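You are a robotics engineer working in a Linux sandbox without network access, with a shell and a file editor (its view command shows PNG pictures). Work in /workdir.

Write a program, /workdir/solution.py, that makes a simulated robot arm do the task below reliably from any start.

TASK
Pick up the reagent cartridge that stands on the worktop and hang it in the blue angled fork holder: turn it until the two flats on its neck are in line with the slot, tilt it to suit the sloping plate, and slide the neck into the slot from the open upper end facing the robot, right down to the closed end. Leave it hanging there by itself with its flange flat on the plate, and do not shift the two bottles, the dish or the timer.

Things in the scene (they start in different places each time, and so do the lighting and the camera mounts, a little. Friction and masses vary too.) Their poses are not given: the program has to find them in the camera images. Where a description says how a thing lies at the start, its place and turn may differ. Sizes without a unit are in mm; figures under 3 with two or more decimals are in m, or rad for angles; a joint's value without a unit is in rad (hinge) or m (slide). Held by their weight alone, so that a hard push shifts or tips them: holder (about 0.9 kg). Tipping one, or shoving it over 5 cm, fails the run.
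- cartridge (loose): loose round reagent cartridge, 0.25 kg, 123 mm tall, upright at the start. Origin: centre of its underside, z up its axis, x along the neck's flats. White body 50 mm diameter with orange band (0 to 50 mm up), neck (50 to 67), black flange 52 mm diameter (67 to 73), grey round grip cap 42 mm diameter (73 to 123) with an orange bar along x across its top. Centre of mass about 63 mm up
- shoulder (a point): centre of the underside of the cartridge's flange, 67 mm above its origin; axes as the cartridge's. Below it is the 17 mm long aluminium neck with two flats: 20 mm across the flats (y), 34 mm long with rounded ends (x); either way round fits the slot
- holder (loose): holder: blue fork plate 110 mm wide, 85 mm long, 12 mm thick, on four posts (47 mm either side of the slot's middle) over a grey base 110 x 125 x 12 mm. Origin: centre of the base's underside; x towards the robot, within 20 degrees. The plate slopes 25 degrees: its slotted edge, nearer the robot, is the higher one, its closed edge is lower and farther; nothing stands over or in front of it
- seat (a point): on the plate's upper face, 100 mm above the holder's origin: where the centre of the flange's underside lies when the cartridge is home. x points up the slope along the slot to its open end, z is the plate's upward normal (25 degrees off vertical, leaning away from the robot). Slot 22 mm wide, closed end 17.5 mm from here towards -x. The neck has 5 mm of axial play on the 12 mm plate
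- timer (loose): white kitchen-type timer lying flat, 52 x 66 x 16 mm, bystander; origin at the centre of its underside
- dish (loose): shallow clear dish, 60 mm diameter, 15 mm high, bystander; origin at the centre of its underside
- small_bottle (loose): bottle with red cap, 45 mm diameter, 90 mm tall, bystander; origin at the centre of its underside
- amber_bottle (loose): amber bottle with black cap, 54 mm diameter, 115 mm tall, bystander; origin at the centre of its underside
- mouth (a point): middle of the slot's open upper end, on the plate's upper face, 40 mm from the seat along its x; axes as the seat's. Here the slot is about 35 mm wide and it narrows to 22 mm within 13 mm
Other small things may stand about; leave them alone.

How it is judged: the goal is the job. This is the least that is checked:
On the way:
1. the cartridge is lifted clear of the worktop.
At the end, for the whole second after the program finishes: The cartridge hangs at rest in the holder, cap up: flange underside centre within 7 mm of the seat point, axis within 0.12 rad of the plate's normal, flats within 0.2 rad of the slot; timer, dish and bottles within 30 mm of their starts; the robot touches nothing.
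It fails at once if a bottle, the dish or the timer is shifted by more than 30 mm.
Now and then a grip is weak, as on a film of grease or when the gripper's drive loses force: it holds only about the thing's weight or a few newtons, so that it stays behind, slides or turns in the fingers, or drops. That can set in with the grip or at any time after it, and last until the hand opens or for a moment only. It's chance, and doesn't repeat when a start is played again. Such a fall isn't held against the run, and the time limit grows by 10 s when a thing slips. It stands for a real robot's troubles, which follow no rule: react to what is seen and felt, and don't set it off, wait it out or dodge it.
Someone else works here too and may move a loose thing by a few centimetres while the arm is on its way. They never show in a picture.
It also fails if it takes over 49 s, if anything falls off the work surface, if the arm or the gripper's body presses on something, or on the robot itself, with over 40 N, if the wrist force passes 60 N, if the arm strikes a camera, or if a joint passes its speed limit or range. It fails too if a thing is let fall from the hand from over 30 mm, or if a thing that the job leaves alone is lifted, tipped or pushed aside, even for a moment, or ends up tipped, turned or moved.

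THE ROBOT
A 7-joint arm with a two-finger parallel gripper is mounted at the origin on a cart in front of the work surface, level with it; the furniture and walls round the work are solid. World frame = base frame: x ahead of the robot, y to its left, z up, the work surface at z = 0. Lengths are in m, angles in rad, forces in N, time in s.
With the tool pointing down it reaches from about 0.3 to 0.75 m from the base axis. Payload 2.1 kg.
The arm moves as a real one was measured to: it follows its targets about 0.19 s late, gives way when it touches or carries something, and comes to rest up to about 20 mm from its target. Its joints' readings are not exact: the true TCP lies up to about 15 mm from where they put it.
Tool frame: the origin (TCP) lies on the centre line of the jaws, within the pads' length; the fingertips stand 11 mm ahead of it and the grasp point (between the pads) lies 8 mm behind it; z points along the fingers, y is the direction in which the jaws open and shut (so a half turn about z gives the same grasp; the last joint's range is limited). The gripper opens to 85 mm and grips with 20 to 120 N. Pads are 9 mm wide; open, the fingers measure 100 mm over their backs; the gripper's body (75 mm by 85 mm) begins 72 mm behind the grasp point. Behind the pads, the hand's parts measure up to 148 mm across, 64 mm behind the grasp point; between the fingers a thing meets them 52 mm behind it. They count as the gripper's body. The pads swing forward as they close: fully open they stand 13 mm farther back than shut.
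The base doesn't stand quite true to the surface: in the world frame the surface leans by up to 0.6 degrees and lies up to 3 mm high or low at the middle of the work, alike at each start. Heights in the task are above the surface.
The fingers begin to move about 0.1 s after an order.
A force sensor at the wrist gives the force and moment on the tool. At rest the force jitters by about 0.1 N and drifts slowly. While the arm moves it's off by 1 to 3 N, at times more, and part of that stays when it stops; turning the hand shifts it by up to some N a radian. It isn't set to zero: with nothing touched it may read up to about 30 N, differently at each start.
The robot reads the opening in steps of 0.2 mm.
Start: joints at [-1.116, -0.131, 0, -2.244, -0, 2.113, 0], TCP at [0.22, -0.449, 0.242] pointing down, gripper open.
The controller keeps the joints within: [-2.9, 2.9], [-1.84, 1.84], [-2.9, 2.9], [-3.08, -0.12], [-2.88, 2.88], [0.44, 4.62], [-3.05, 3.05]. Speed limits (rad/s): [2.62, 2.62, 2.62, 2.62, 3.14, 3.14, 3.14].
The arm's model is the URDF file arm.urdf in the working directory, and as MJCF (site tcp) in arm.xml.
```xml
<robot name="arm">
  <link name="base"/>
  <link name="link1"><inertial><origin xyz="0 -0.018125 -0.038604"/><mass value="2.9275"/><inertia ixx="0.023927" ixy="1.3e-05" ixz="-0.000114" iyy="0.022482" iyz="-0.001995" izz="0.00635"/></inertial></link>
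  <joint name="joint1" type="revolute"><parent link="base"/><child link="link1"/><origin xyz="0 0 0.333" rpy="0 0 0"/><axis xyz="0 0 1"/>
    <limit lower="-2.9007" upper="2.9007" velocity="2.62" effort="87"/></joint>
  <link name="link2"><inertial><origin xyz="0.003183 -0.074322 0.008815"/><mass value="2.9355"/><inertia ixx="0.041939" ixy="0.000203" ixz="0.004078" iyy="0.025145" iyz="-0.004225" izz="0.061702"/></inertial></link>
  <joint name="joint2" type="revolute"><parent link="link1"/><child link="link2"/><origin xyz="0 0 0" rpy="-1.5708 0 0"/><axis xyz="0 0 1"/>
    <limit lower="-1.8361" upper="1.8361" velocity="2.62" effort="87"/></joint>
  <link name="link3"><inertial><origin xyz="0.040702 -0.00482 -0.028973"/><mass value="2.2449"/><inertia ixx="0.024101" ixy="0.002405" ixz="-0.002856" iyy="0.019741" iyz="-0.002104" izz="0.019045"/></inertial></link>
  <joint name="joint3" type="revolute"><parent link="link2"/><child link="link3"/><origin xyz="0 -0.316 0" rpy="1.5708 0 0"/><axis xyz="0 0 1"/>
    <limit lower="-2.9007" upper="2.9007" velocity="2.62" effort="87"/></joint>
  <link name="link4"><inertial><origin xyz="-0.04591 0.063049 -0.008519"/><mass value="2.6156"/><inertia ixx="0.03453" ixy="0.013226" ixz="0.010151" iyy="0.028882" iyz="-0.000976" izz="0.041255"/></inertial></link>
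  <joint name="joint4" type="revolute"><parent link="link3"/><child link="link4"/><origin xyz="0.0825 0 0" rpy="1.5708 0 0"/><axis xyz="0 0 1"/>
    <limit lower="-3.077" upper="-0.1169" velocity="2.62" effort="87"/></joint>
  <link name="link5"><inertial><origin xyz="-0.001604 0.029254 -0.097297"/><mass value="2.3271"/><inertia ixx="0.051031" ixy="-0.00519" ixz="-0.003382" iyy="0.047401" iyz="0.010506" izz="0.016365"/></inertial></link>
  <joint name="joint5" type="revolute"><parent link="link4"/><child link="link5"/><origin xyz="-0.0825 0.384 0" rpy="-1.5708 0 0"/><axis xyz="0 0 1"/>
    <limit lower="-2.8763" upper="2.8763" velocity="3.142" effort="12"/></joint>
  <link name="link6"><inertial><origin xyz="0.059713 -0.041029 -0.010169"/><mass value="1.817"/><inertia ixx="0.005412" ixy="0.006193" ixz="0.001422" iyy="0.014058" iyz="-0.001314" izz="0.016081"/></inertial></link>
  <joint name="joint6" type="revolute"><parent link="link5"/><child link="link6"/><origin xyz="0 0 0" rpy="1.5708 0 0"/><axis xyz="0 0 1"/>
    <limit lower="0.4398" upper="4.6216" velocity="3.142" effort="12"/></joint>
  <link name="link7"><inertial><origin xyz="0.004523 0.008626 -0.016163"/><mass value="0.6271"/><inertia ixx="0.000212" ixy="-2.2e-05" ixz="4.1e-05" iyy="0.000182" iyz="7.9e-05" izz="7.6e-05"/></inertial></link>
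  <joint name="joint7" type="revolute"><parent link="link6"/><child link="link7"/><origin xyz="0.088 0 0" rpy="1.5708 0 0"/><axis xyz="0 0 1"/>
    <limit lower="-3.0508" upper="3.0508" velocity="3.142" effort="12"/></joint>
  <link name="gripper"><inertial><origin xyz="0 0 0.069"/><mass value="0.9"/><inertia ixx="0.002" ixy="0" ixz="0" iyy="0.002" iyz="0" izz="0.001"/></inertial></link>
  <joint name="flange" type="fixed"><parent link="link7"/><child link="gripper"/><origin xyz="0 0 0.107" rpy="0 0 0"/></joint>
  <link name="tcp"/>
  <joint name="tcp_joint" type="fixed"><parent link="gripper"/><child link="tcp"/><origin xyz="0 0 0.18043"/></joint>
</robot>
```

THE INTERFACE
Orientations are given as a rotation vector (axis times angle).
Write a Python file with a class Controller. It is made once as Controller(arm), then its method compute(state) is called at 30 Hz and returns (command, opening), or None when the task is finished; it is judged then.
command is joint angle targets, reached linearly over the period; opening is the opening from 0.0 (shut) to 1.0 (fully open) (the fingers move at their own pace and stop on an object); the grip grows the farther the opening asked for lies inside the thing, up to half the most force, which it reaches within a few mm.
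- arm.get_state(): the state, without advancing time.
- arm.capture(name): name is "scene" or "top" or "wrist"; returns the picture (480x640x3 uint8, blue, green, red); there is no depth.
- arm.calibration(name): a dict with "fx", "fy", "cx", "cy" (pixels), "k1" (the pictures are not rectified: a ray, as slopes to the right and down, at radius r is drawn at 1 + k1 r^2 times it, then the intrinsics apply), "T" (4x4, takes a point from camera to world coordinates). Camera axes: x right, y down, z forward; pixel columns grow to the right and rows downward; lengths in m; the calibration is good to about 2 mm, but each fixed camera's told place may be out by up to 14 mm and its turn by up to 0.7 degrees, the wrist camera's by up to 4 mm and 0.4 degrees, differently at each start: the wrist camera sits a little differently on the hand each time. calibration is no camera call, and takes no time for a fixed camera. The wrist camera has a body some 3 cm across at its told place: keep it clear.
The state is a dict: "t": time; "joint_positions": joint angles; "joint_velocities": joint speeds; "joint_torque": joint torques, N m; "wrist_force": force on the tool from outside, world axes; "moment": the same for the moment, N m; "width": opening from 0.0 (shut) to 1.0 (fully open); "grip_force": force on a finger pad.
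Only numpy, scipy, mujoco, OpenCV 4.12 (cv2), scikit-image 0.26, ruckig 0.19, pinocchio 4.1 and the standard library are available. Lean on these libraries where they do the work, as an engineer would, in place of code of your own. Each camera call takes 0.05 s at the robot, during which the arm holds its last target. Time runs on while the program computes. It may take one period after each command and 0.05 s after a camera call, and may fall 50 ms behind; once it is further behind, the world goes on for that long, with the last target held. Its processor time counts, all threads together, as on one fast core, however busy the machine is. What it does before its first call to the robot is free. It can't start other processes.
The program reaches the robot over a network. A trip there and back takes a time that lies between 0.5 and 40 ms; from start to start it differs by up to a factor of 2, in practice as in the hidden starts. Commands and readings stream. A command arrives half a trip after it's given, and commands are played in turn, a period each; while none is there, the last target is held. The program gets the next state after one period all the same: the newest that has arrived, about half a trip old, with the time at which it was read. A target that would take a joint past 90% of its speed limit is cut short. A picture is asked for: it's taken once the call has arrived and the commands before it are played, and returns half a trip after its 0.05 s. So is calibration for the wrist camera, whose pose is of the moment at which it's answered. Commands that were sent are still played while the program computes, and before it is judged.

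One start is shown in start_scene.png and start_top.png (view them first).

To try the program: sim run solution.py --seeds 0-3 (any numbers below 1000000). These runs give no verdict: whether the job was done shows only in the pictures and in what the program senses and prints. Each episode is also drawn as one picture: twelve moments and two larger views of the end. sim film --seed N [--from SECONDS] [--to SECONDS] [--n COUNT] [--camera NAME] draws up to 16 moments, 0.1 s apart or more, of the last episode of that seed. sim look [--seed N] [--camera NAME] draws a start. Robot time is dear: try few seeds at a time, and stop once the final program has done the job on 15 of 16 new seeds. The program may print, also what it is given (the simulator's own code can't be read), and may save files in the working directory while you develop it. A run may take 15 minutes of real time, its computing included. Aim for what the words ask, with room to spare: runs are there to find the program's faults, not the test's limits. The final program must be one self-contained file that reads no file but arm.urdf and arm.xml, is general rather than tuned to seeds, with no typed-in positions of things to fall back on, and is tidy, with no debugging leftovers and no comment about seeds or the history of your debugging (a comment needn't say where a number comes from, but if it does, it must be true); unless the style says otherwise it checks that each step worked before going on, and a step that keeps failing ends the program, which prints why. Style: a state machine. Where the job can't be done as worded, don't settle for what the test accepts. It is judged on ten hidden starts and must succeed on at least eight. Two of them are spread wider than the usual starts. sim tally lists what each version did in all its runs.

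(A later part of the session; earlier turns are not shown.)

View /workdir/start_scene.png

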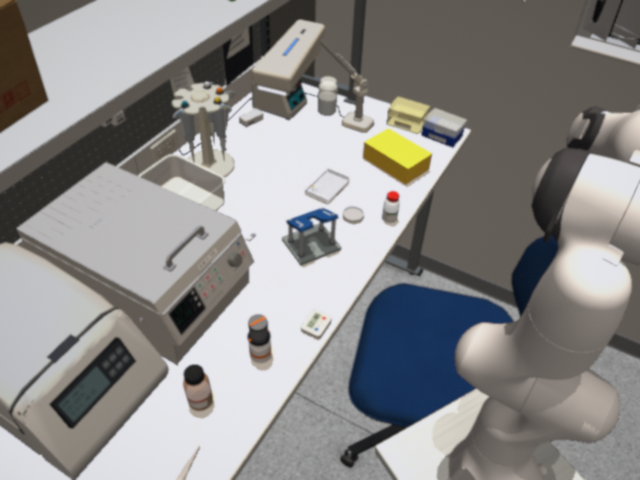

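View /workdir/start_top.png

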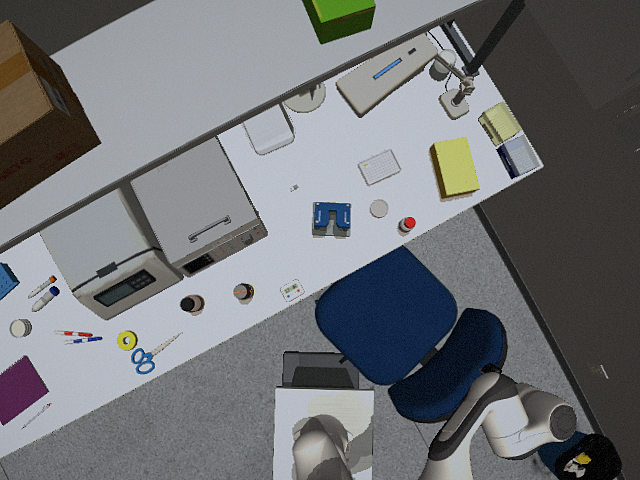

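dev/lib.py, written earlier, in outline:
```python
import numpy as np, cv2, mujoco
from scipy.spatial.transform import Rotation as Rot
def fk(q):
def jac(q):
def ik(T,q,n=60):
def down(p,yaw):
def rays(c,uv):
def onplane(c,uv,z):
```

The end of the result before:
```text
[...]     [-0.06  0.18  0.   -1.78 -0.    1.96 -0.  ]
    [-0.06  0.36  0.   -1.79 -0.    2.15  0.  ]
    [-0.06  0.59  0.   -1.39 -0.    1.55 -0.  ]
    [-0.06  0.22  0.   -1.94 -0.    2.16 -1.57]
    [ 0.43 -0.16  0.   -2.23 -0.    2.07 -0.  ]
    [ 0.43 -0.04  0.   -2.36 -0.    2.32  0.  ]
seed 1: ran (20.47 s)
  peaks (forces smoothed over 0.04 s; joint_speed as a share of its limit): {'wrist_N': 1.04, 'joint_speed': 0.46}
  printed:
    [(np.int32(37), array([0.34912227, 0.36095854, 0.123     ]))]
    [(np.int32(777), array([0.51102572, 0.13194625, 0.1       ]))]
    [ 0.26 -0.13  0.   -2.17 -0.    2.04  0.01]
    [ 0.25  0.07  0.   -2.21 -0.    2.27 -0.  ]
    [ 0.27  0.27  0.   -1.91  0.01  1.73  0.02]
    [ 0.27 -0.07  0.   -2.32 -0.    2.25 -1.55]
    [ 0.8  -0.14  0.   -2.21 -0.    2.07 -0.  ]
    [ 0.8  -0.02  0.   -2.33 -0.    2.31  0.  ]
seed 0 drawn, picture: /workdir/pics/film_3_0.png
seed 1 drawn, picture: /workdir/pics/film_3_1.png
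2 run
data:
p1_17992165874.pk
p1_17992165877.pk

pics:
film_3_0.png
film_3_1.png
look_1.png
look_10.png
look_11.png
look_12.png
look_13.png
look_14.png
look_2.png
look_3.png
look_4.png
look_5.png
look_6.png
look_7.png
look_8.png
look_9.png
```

```bash
cd /workdir; cat > dev/a1.py <<'E'
import sys;sys.path.insert(0,'dev')
from lib import *
import pickle,glob
np.set_printoptions(precision=4,suppress=True,linewidth=150)
for k,f in enumerate(sorted(glob.glob('data/p1*'))):
    log,sh=pickle.load(open(f,'rb'))
    w=[s for s in sh if s[0]=='wrist']
    cv2.imwrite(f'm{k}.png',np.vstack([np.hstack([w[i][1],w[i+1][1]]) for i in (0,2,4,6)]))
    for s in w:
        X=np.linalg.inv(fk(s[3]['joint_positions']))@s[2]['T']
        print(X[:3,3],Rot.from_matrix(X[:3,:3]).as_euler('ZXY',degrees=True),s[3]['t'],s[3]['wrist_force'],s[3]['moment'],s[3]['width'])
    print({a:b for a,b in s[2].items() if a!='T'})
    t=np.array([l[0]['t'] for l in log]);q=np.array([l[0]['joint_positions'] for l in log]);c=np.array([l[1] for l in log])
    for i in np.where(np.diff(t)>.05)[0]: print(t[i],t[i+1]-t[i],c[i]-q[i],(fk(c[i])-fk(q[i]))[:3,3])
try:
    import matplotlib;print('mpl')
except Exception as e: print(e)
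E
python dev/a1.py
```

View /workdir/m0.png

View /workdir/pics/film_3_0.png

```text
[-0.077  -0.0072 -0.1608] [-89.9693 -15.754   -0.0404] 0.175 [ 1.1185 -6.7442 -3.206 ] [0.0096 0.002  0.0002] 1.000304449648712
[-0.077  -0.0072 -0.1608] [-89.9687 -15.7538  -0.0393] 3.8583 [ 1.6114 -4.9545 -3.0179] [ 0.0108  0.07   -0.0806] 1.000304449648712
[-0.077  -0.0072 -0.1608] [-89.968  -15.7543  -0.0401] 6.4667 [ 1.3849 -5.0296 -2.9194] [ 0.0205  0.0482 -0.0886] 1.000304449648712
[-0.077  -0.0072 -0.1608] [-89.9658 -15.7535  -0.0386] 9.075 [ 1.7117 -5.1432 -3.5727] [ 0.1148 -0.4823 -0.0595] 1.000304449648712
[-0.077  -0.0072 -0.1608] [-89.9697 -15.7533  -0.0397] 12.175 [-0.1509 -4.663  -3.0991] [-0.1245 -0.0145 -0.0011] 1.000304449648712
[-0.077  -0.0072 -0.1608] [-89.9682 -15.7535  -0.0397] 15.7833 [ 0.9606 -4.7262 -3.1989] [-0.0137  0.0914 -0.0717] 1.000304449648712
[-0.077  -0.0072 -0.1608] [-89.9659 -15.754   -0.0394] 18.3917 [ 1.3173 -4.6212 -3.2349] [-0.0111  0.0546 -0.0828] 1.000304449648712
[-0.077  -0.0072 -0.1608] [-89.9686 -15.7543  -0.0397] 19.1667 [ 1.1073 -4.6761 -2.9901] [-0.0056  0.0541 -0.0753] 0.498735362997658
{'fx': 430.1930651346965, 'fy': 430.1930651346965, 'cx': 319.0304308998711, 'cy': 240.62220466574846, 'k1': -0.028797992060558487}
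0.0 0.2833 [ 0. -0.  0.  0. -0. -0.  0.] [0. 0. 0.]
3.75 0.14170000000000016 [ 0.0147 -0.0107 -0.0143  0.0173 -0.     -0.0253 -0.0002] [0.0001 0.0004 0.0113]
6.3583 0.14170000000000016 [ 0.0003 -0.0094 -0.005  -0.0045 -0.      0.0186 -0.0146] [ 0.0053 -0.0013  0.0047]
8.9667 0.1416000000000004 [ 0.009   0.0082 -0.005   0.0294  0.008  -0.0312  0.0056] [0.0014 0.0045 0.0068]
12.075 0.1333000000000002 [ 0.0038 -0.0305 -0.005  -0.0209 -0.      0.0195 -0.0149] [ 0.0005 -0.0005  0.0078]
15.675 0.14170000000000016 [ 0.0108 -0.015  -0.0051  0.0144 -0.     -0.0253  0.0189] [-0.0023  0.0018  0.012 ]
18.2833 0.14170000000000016 [ 0.0108 -0.0087 -0.0051 -0.0056  0.      0.0206  0.0185] [0.0012 0.0054 0.0037]
[-0.077  -0.0072 -0.1608] [-89.968  -15.7543  -0.0398] 0.175 [  3.6913   7.2405 -11.8489] [ 0.2065 -0.0151  0.0641] 1.000304449648712
[-0.077  -0.0072 -0.1608] [-89.9673 -15.7517  -0.0392] 3.8583 [  1.7913   6.3939 -11.8837] [ 0.1271 -0.0147  0.    ] 1.000304449648712
[-0.077  -0.0072 -0.1608] [-89.9691 -15.7532  -0.0391] 6.4667 [  1.71     6.5934 -11.7347] [ 0.1343 -0.0543 -0.0196] 1.000304449648712
[-0.077  -0.0072 -0.1608] [-89.9682 -15.7546  -0.0396] 9.075 [  1.9859   6.5142 -11.1493] [ 0.0681 -0.7373 -0.0963] 1.000304449648712
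[-0.077  -0.0072 -0.1608] [-89.9669 -15.7535  -0.0401] 12.1833 [  2.0681   4.0228 -11.9697] [ 0.0325 -0.1742 -0.0402] 1.000304449648712
[-0.077  -0.0072 -0.1608] [-89.9686 -15.7547  -0.0394] 15.7917 [  1.7525   5.7146 -11.9814] [ 0.1109 -0.0522 -0.026 ] 1.000304449648712
[-0.077  -0.0072 -0.1608] [-89.9659 -15.7538  -0.0393] 18.4 [  1.5557   5.5485 -11.8955] [ 0.1279 -0.0765 -0.0381] 1.000304449648712
[-0.077  -0.0072 -0.1608] [-89.9681 -15.7544  -0.0398] 19.175 [  1.3935   5.7072 -11.8498] [ 0.1245 -0.082  -0.0318] 0.498735362997658
{'fx': 430.1930651346965, 'fy': 430.1930651346965, 'cx': 319.0304308998711, 'cy': 240.62220466574846, 'k1': -0.028797992060558487}
0.0 0.2833 [ 0.  0.  0.  0. -0. -0. -0.] [0. 0. 0.]
3.75 0.14170000000000016 [ 0.0102  0.0091 -0.0118  0.033  -0.     -0.0257 -0.0019] [ 0.0039 -0.0012  0.0078]
6.3583 0.14170000000000016 [ 0.013   0.0047 -0.0118  0.0187 -0.      0.0071  0.0009] [ 0.0094 -0.      0.006 ]
8.9667 0.1416000000000004 [ 0.0085  0.012  -0.011   0.0364 -0.0015 -0.032  -0.0034] [ 0.0023 -0.002   0.0067]
12.075 0.14170000000000016 [ 0.0093 -0.0315 -0.0109 -0.0264 -0.      0.0209 -0.0149] [-0.0009 -0.0012  0.0089]
15.6833 0.14170000000000016 [ 0.0148 -0.0292 -0.011  -0.0104 -0.     -0.0112  0.0176] [-0.0056 -0.0003  0.0088]
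18.2917 0.1416000000000004 [ 0.0147 -0.0095 -0.0109 -0.0062 -0.      0.0206  0.0174] [0.0033 0.0036 0.0038]
No module named 'matplotlib'
```

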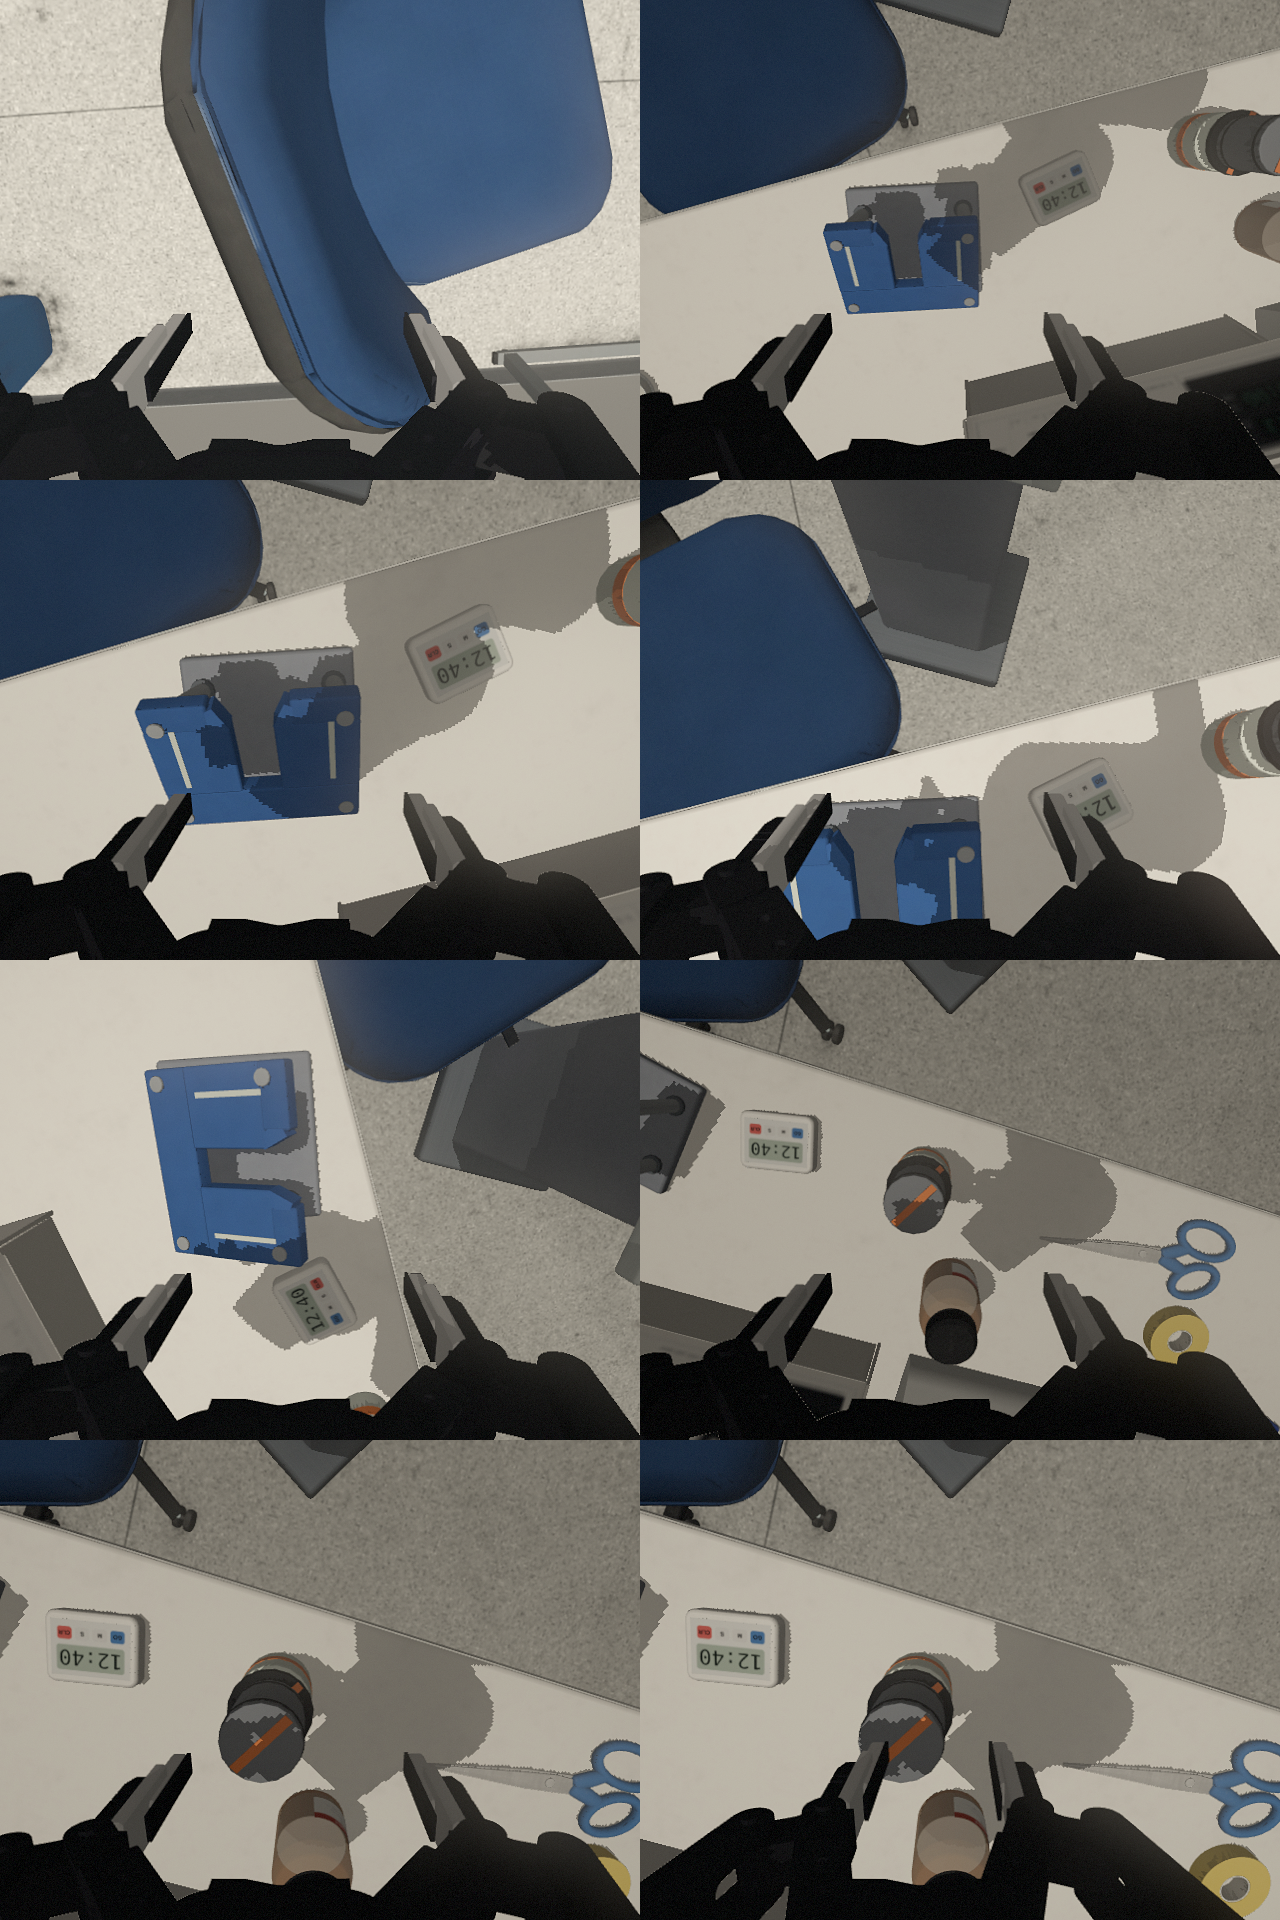

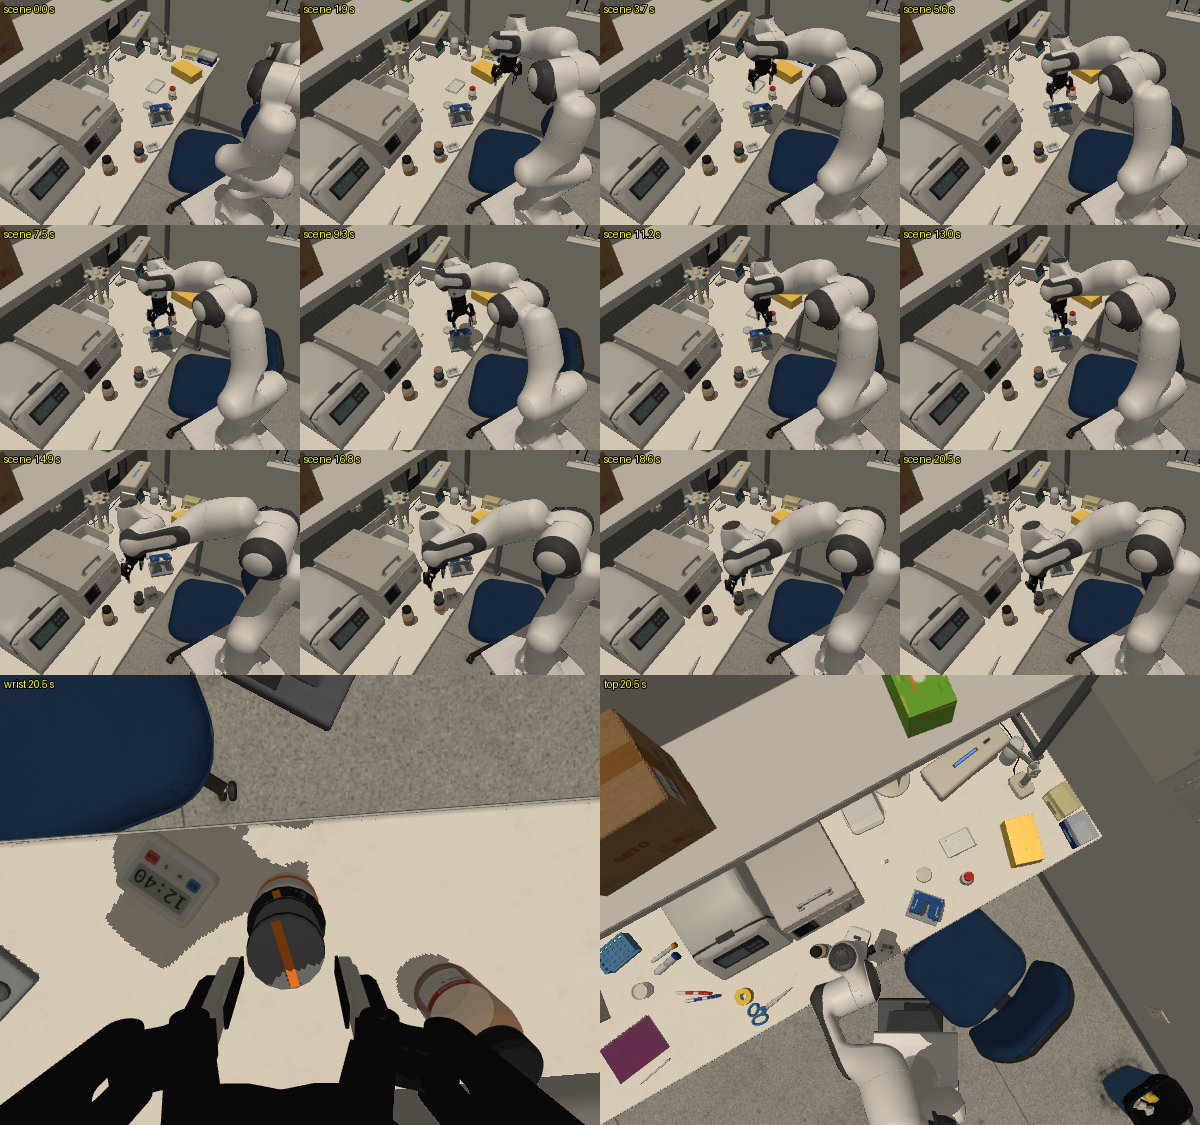

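```bash
cd /workdir; cat >> dev/lib.py <<'E'
def plot(fn,t,panels,W=1500,H=200):
    out=[];col=[(200,0,0),(0,140,0),(0,0,220),(0,0,0),(200,0,200),(0,160,200),(150,150,0)]
    for name,Y in panels:
        Y=np.asarray(Y,float).reshape(len(t),-1);im=np.full((H,W,3),255,np.uint8);lo,hi=np.nanmin(Y),np.nanmax(Y)+1e-9
        X=lambda x:(x-t[0])/(t[-1]-t[0])*(W-1);Z=lambda y:(hi-y)/(hi-lo)*(H-10)+5
        for s in range(int(t[0])+1,int(t[-1])+1):
            cv2.line(im,(int(X(s)),0),(int(X(s)),H),(225,)*3);cv2.putText(im,str(s),(int(X(s)),H-3),0,.35,(0,0,0))
        if lo<0<hi: cv2.line(im,(0,int(Z(0))),(W,int(Z(0))),(170,)*3)
        for j in range(Y.shape[1]): cv2.polylines(im,[np.c_[X(t),Z(Y[:,j])].astype(np.int32)],False,col[j%7],1,cv2.LINE_AA)
        cv2.putText(im,f'{name} [{lo:.4g},{hi:.4g}]',(3,14),0,.5,(0,0,0));im[-1]=0;out.append(im)
    cv2.imwrite(fn,np.vstack(out))
E
cat > dev/a2.py <<'E'
import sys;sys.path.insert(0,'dev')
from lib import *
import pickle,glob
np.set_printoptions(precision=4,suppress=True,linewidth=150)
for k,f in enumerate(sorted(glob.glob('data/p1*'))):
    log,sh=pickle.load(open(f,'rb'))
    t=np.array([l[0]['t'] for l in log]);q=np.array([l[0]['joint_positions'] for l in log]);c=np.array([l[1] for l in log]);v=np.array([l[0]['joint_velocities'] for l in log])
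    tau=np.array([l[0]['joint_torque'] for l in log])
    a=np.gradient(v,t,axis=0);cv=np.gradient(c,t,axis=0)
    for j in range(7):
        m=abs(v[:,j])>.02
        if m.sum()<10: continue
        A=np.c_[v[:,j],np.sign(v[:,j]),a[:,j],np.ones(len(t)),cv[:,j]][m];y=(c-q)[m,j]
        x=np.linalg.lstsq(A,y,rcond=None)[0];print(j,x,(A@x-y).std(),m.sum())
    plot('m.png',t,[(f'j{j}',np.c_[c[:,j]-q[:,j]-.19*v[:,j],v[:,j]*.05]) for j in range(7)]+[('F',[l[0]['wrist_force']-log[0][0]['wrist_force'] for l in log])])
    print(q[-10:].std(0))
    w=[s for s in sh if s[0]=='wrist']
    if k==0: cv2.imwrite('m0.png',np.vstack([cv2.resize(w[4][1][70:330,110:370],None,fx=4,fy=4,interpolation=cv2.INTER_CUBIC),cv2.resize(w[2][1][150:360,120:380],None,fx=4,fy=4,interpolation=cv2.INTER_CUBIC)]))
    else: cv2.imwrite('m1.png',np.vstack([np.hstack([w[i][1],w[i+1][1]]) for i in (0,2,4,6)]))
E
python dev/a2.py
```

View /workdir/m.png

View /workdir/m0.png

View /workdir/m1.png

```text
0 [0.1468 0.0049 0.0063 0.0049 0.0893] 0.0017354917069929583 139
1 [ 0.1389  0.0029 -0.0128 -0.0146  0.2521] 0.008758463955598822 200
3 [ 0.0708 -0.0003 -0.0519  0.006   0.3844] 0.007019020047013404 202
5 [ 0.1799  0.0215  0.006  -0.0039  0.0771] 0.0024111456489019577 222
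6 [0.2087 0.0193 0.0156 0.0001 0.0398] 0.0019090371139556621 127
[0. 0. 0. 0. 0. 0. 0.]
0 [0.2137 0.0075 0.0254 0.0075 0.0063] 0.0018503863263185005 129
1 [ 0.1562  0.0107 -0.0079 -0.0129  0.2038] 0.007431359706571382 275
3 [ 0.1698  0.0122 -0.0152  0.0042  0.2086] 0.01012460868033827 252
5 [ 0.1506  0.0149 -0.0059 -0.0043  0.1331] 0.008880082453498223 232
6 [ 0.2153  0.0196  0.0176 -0.0012  0.0316] 0.0015404123646063762 128
[0. 0. 0. 0. 0. 0. 0.]
```

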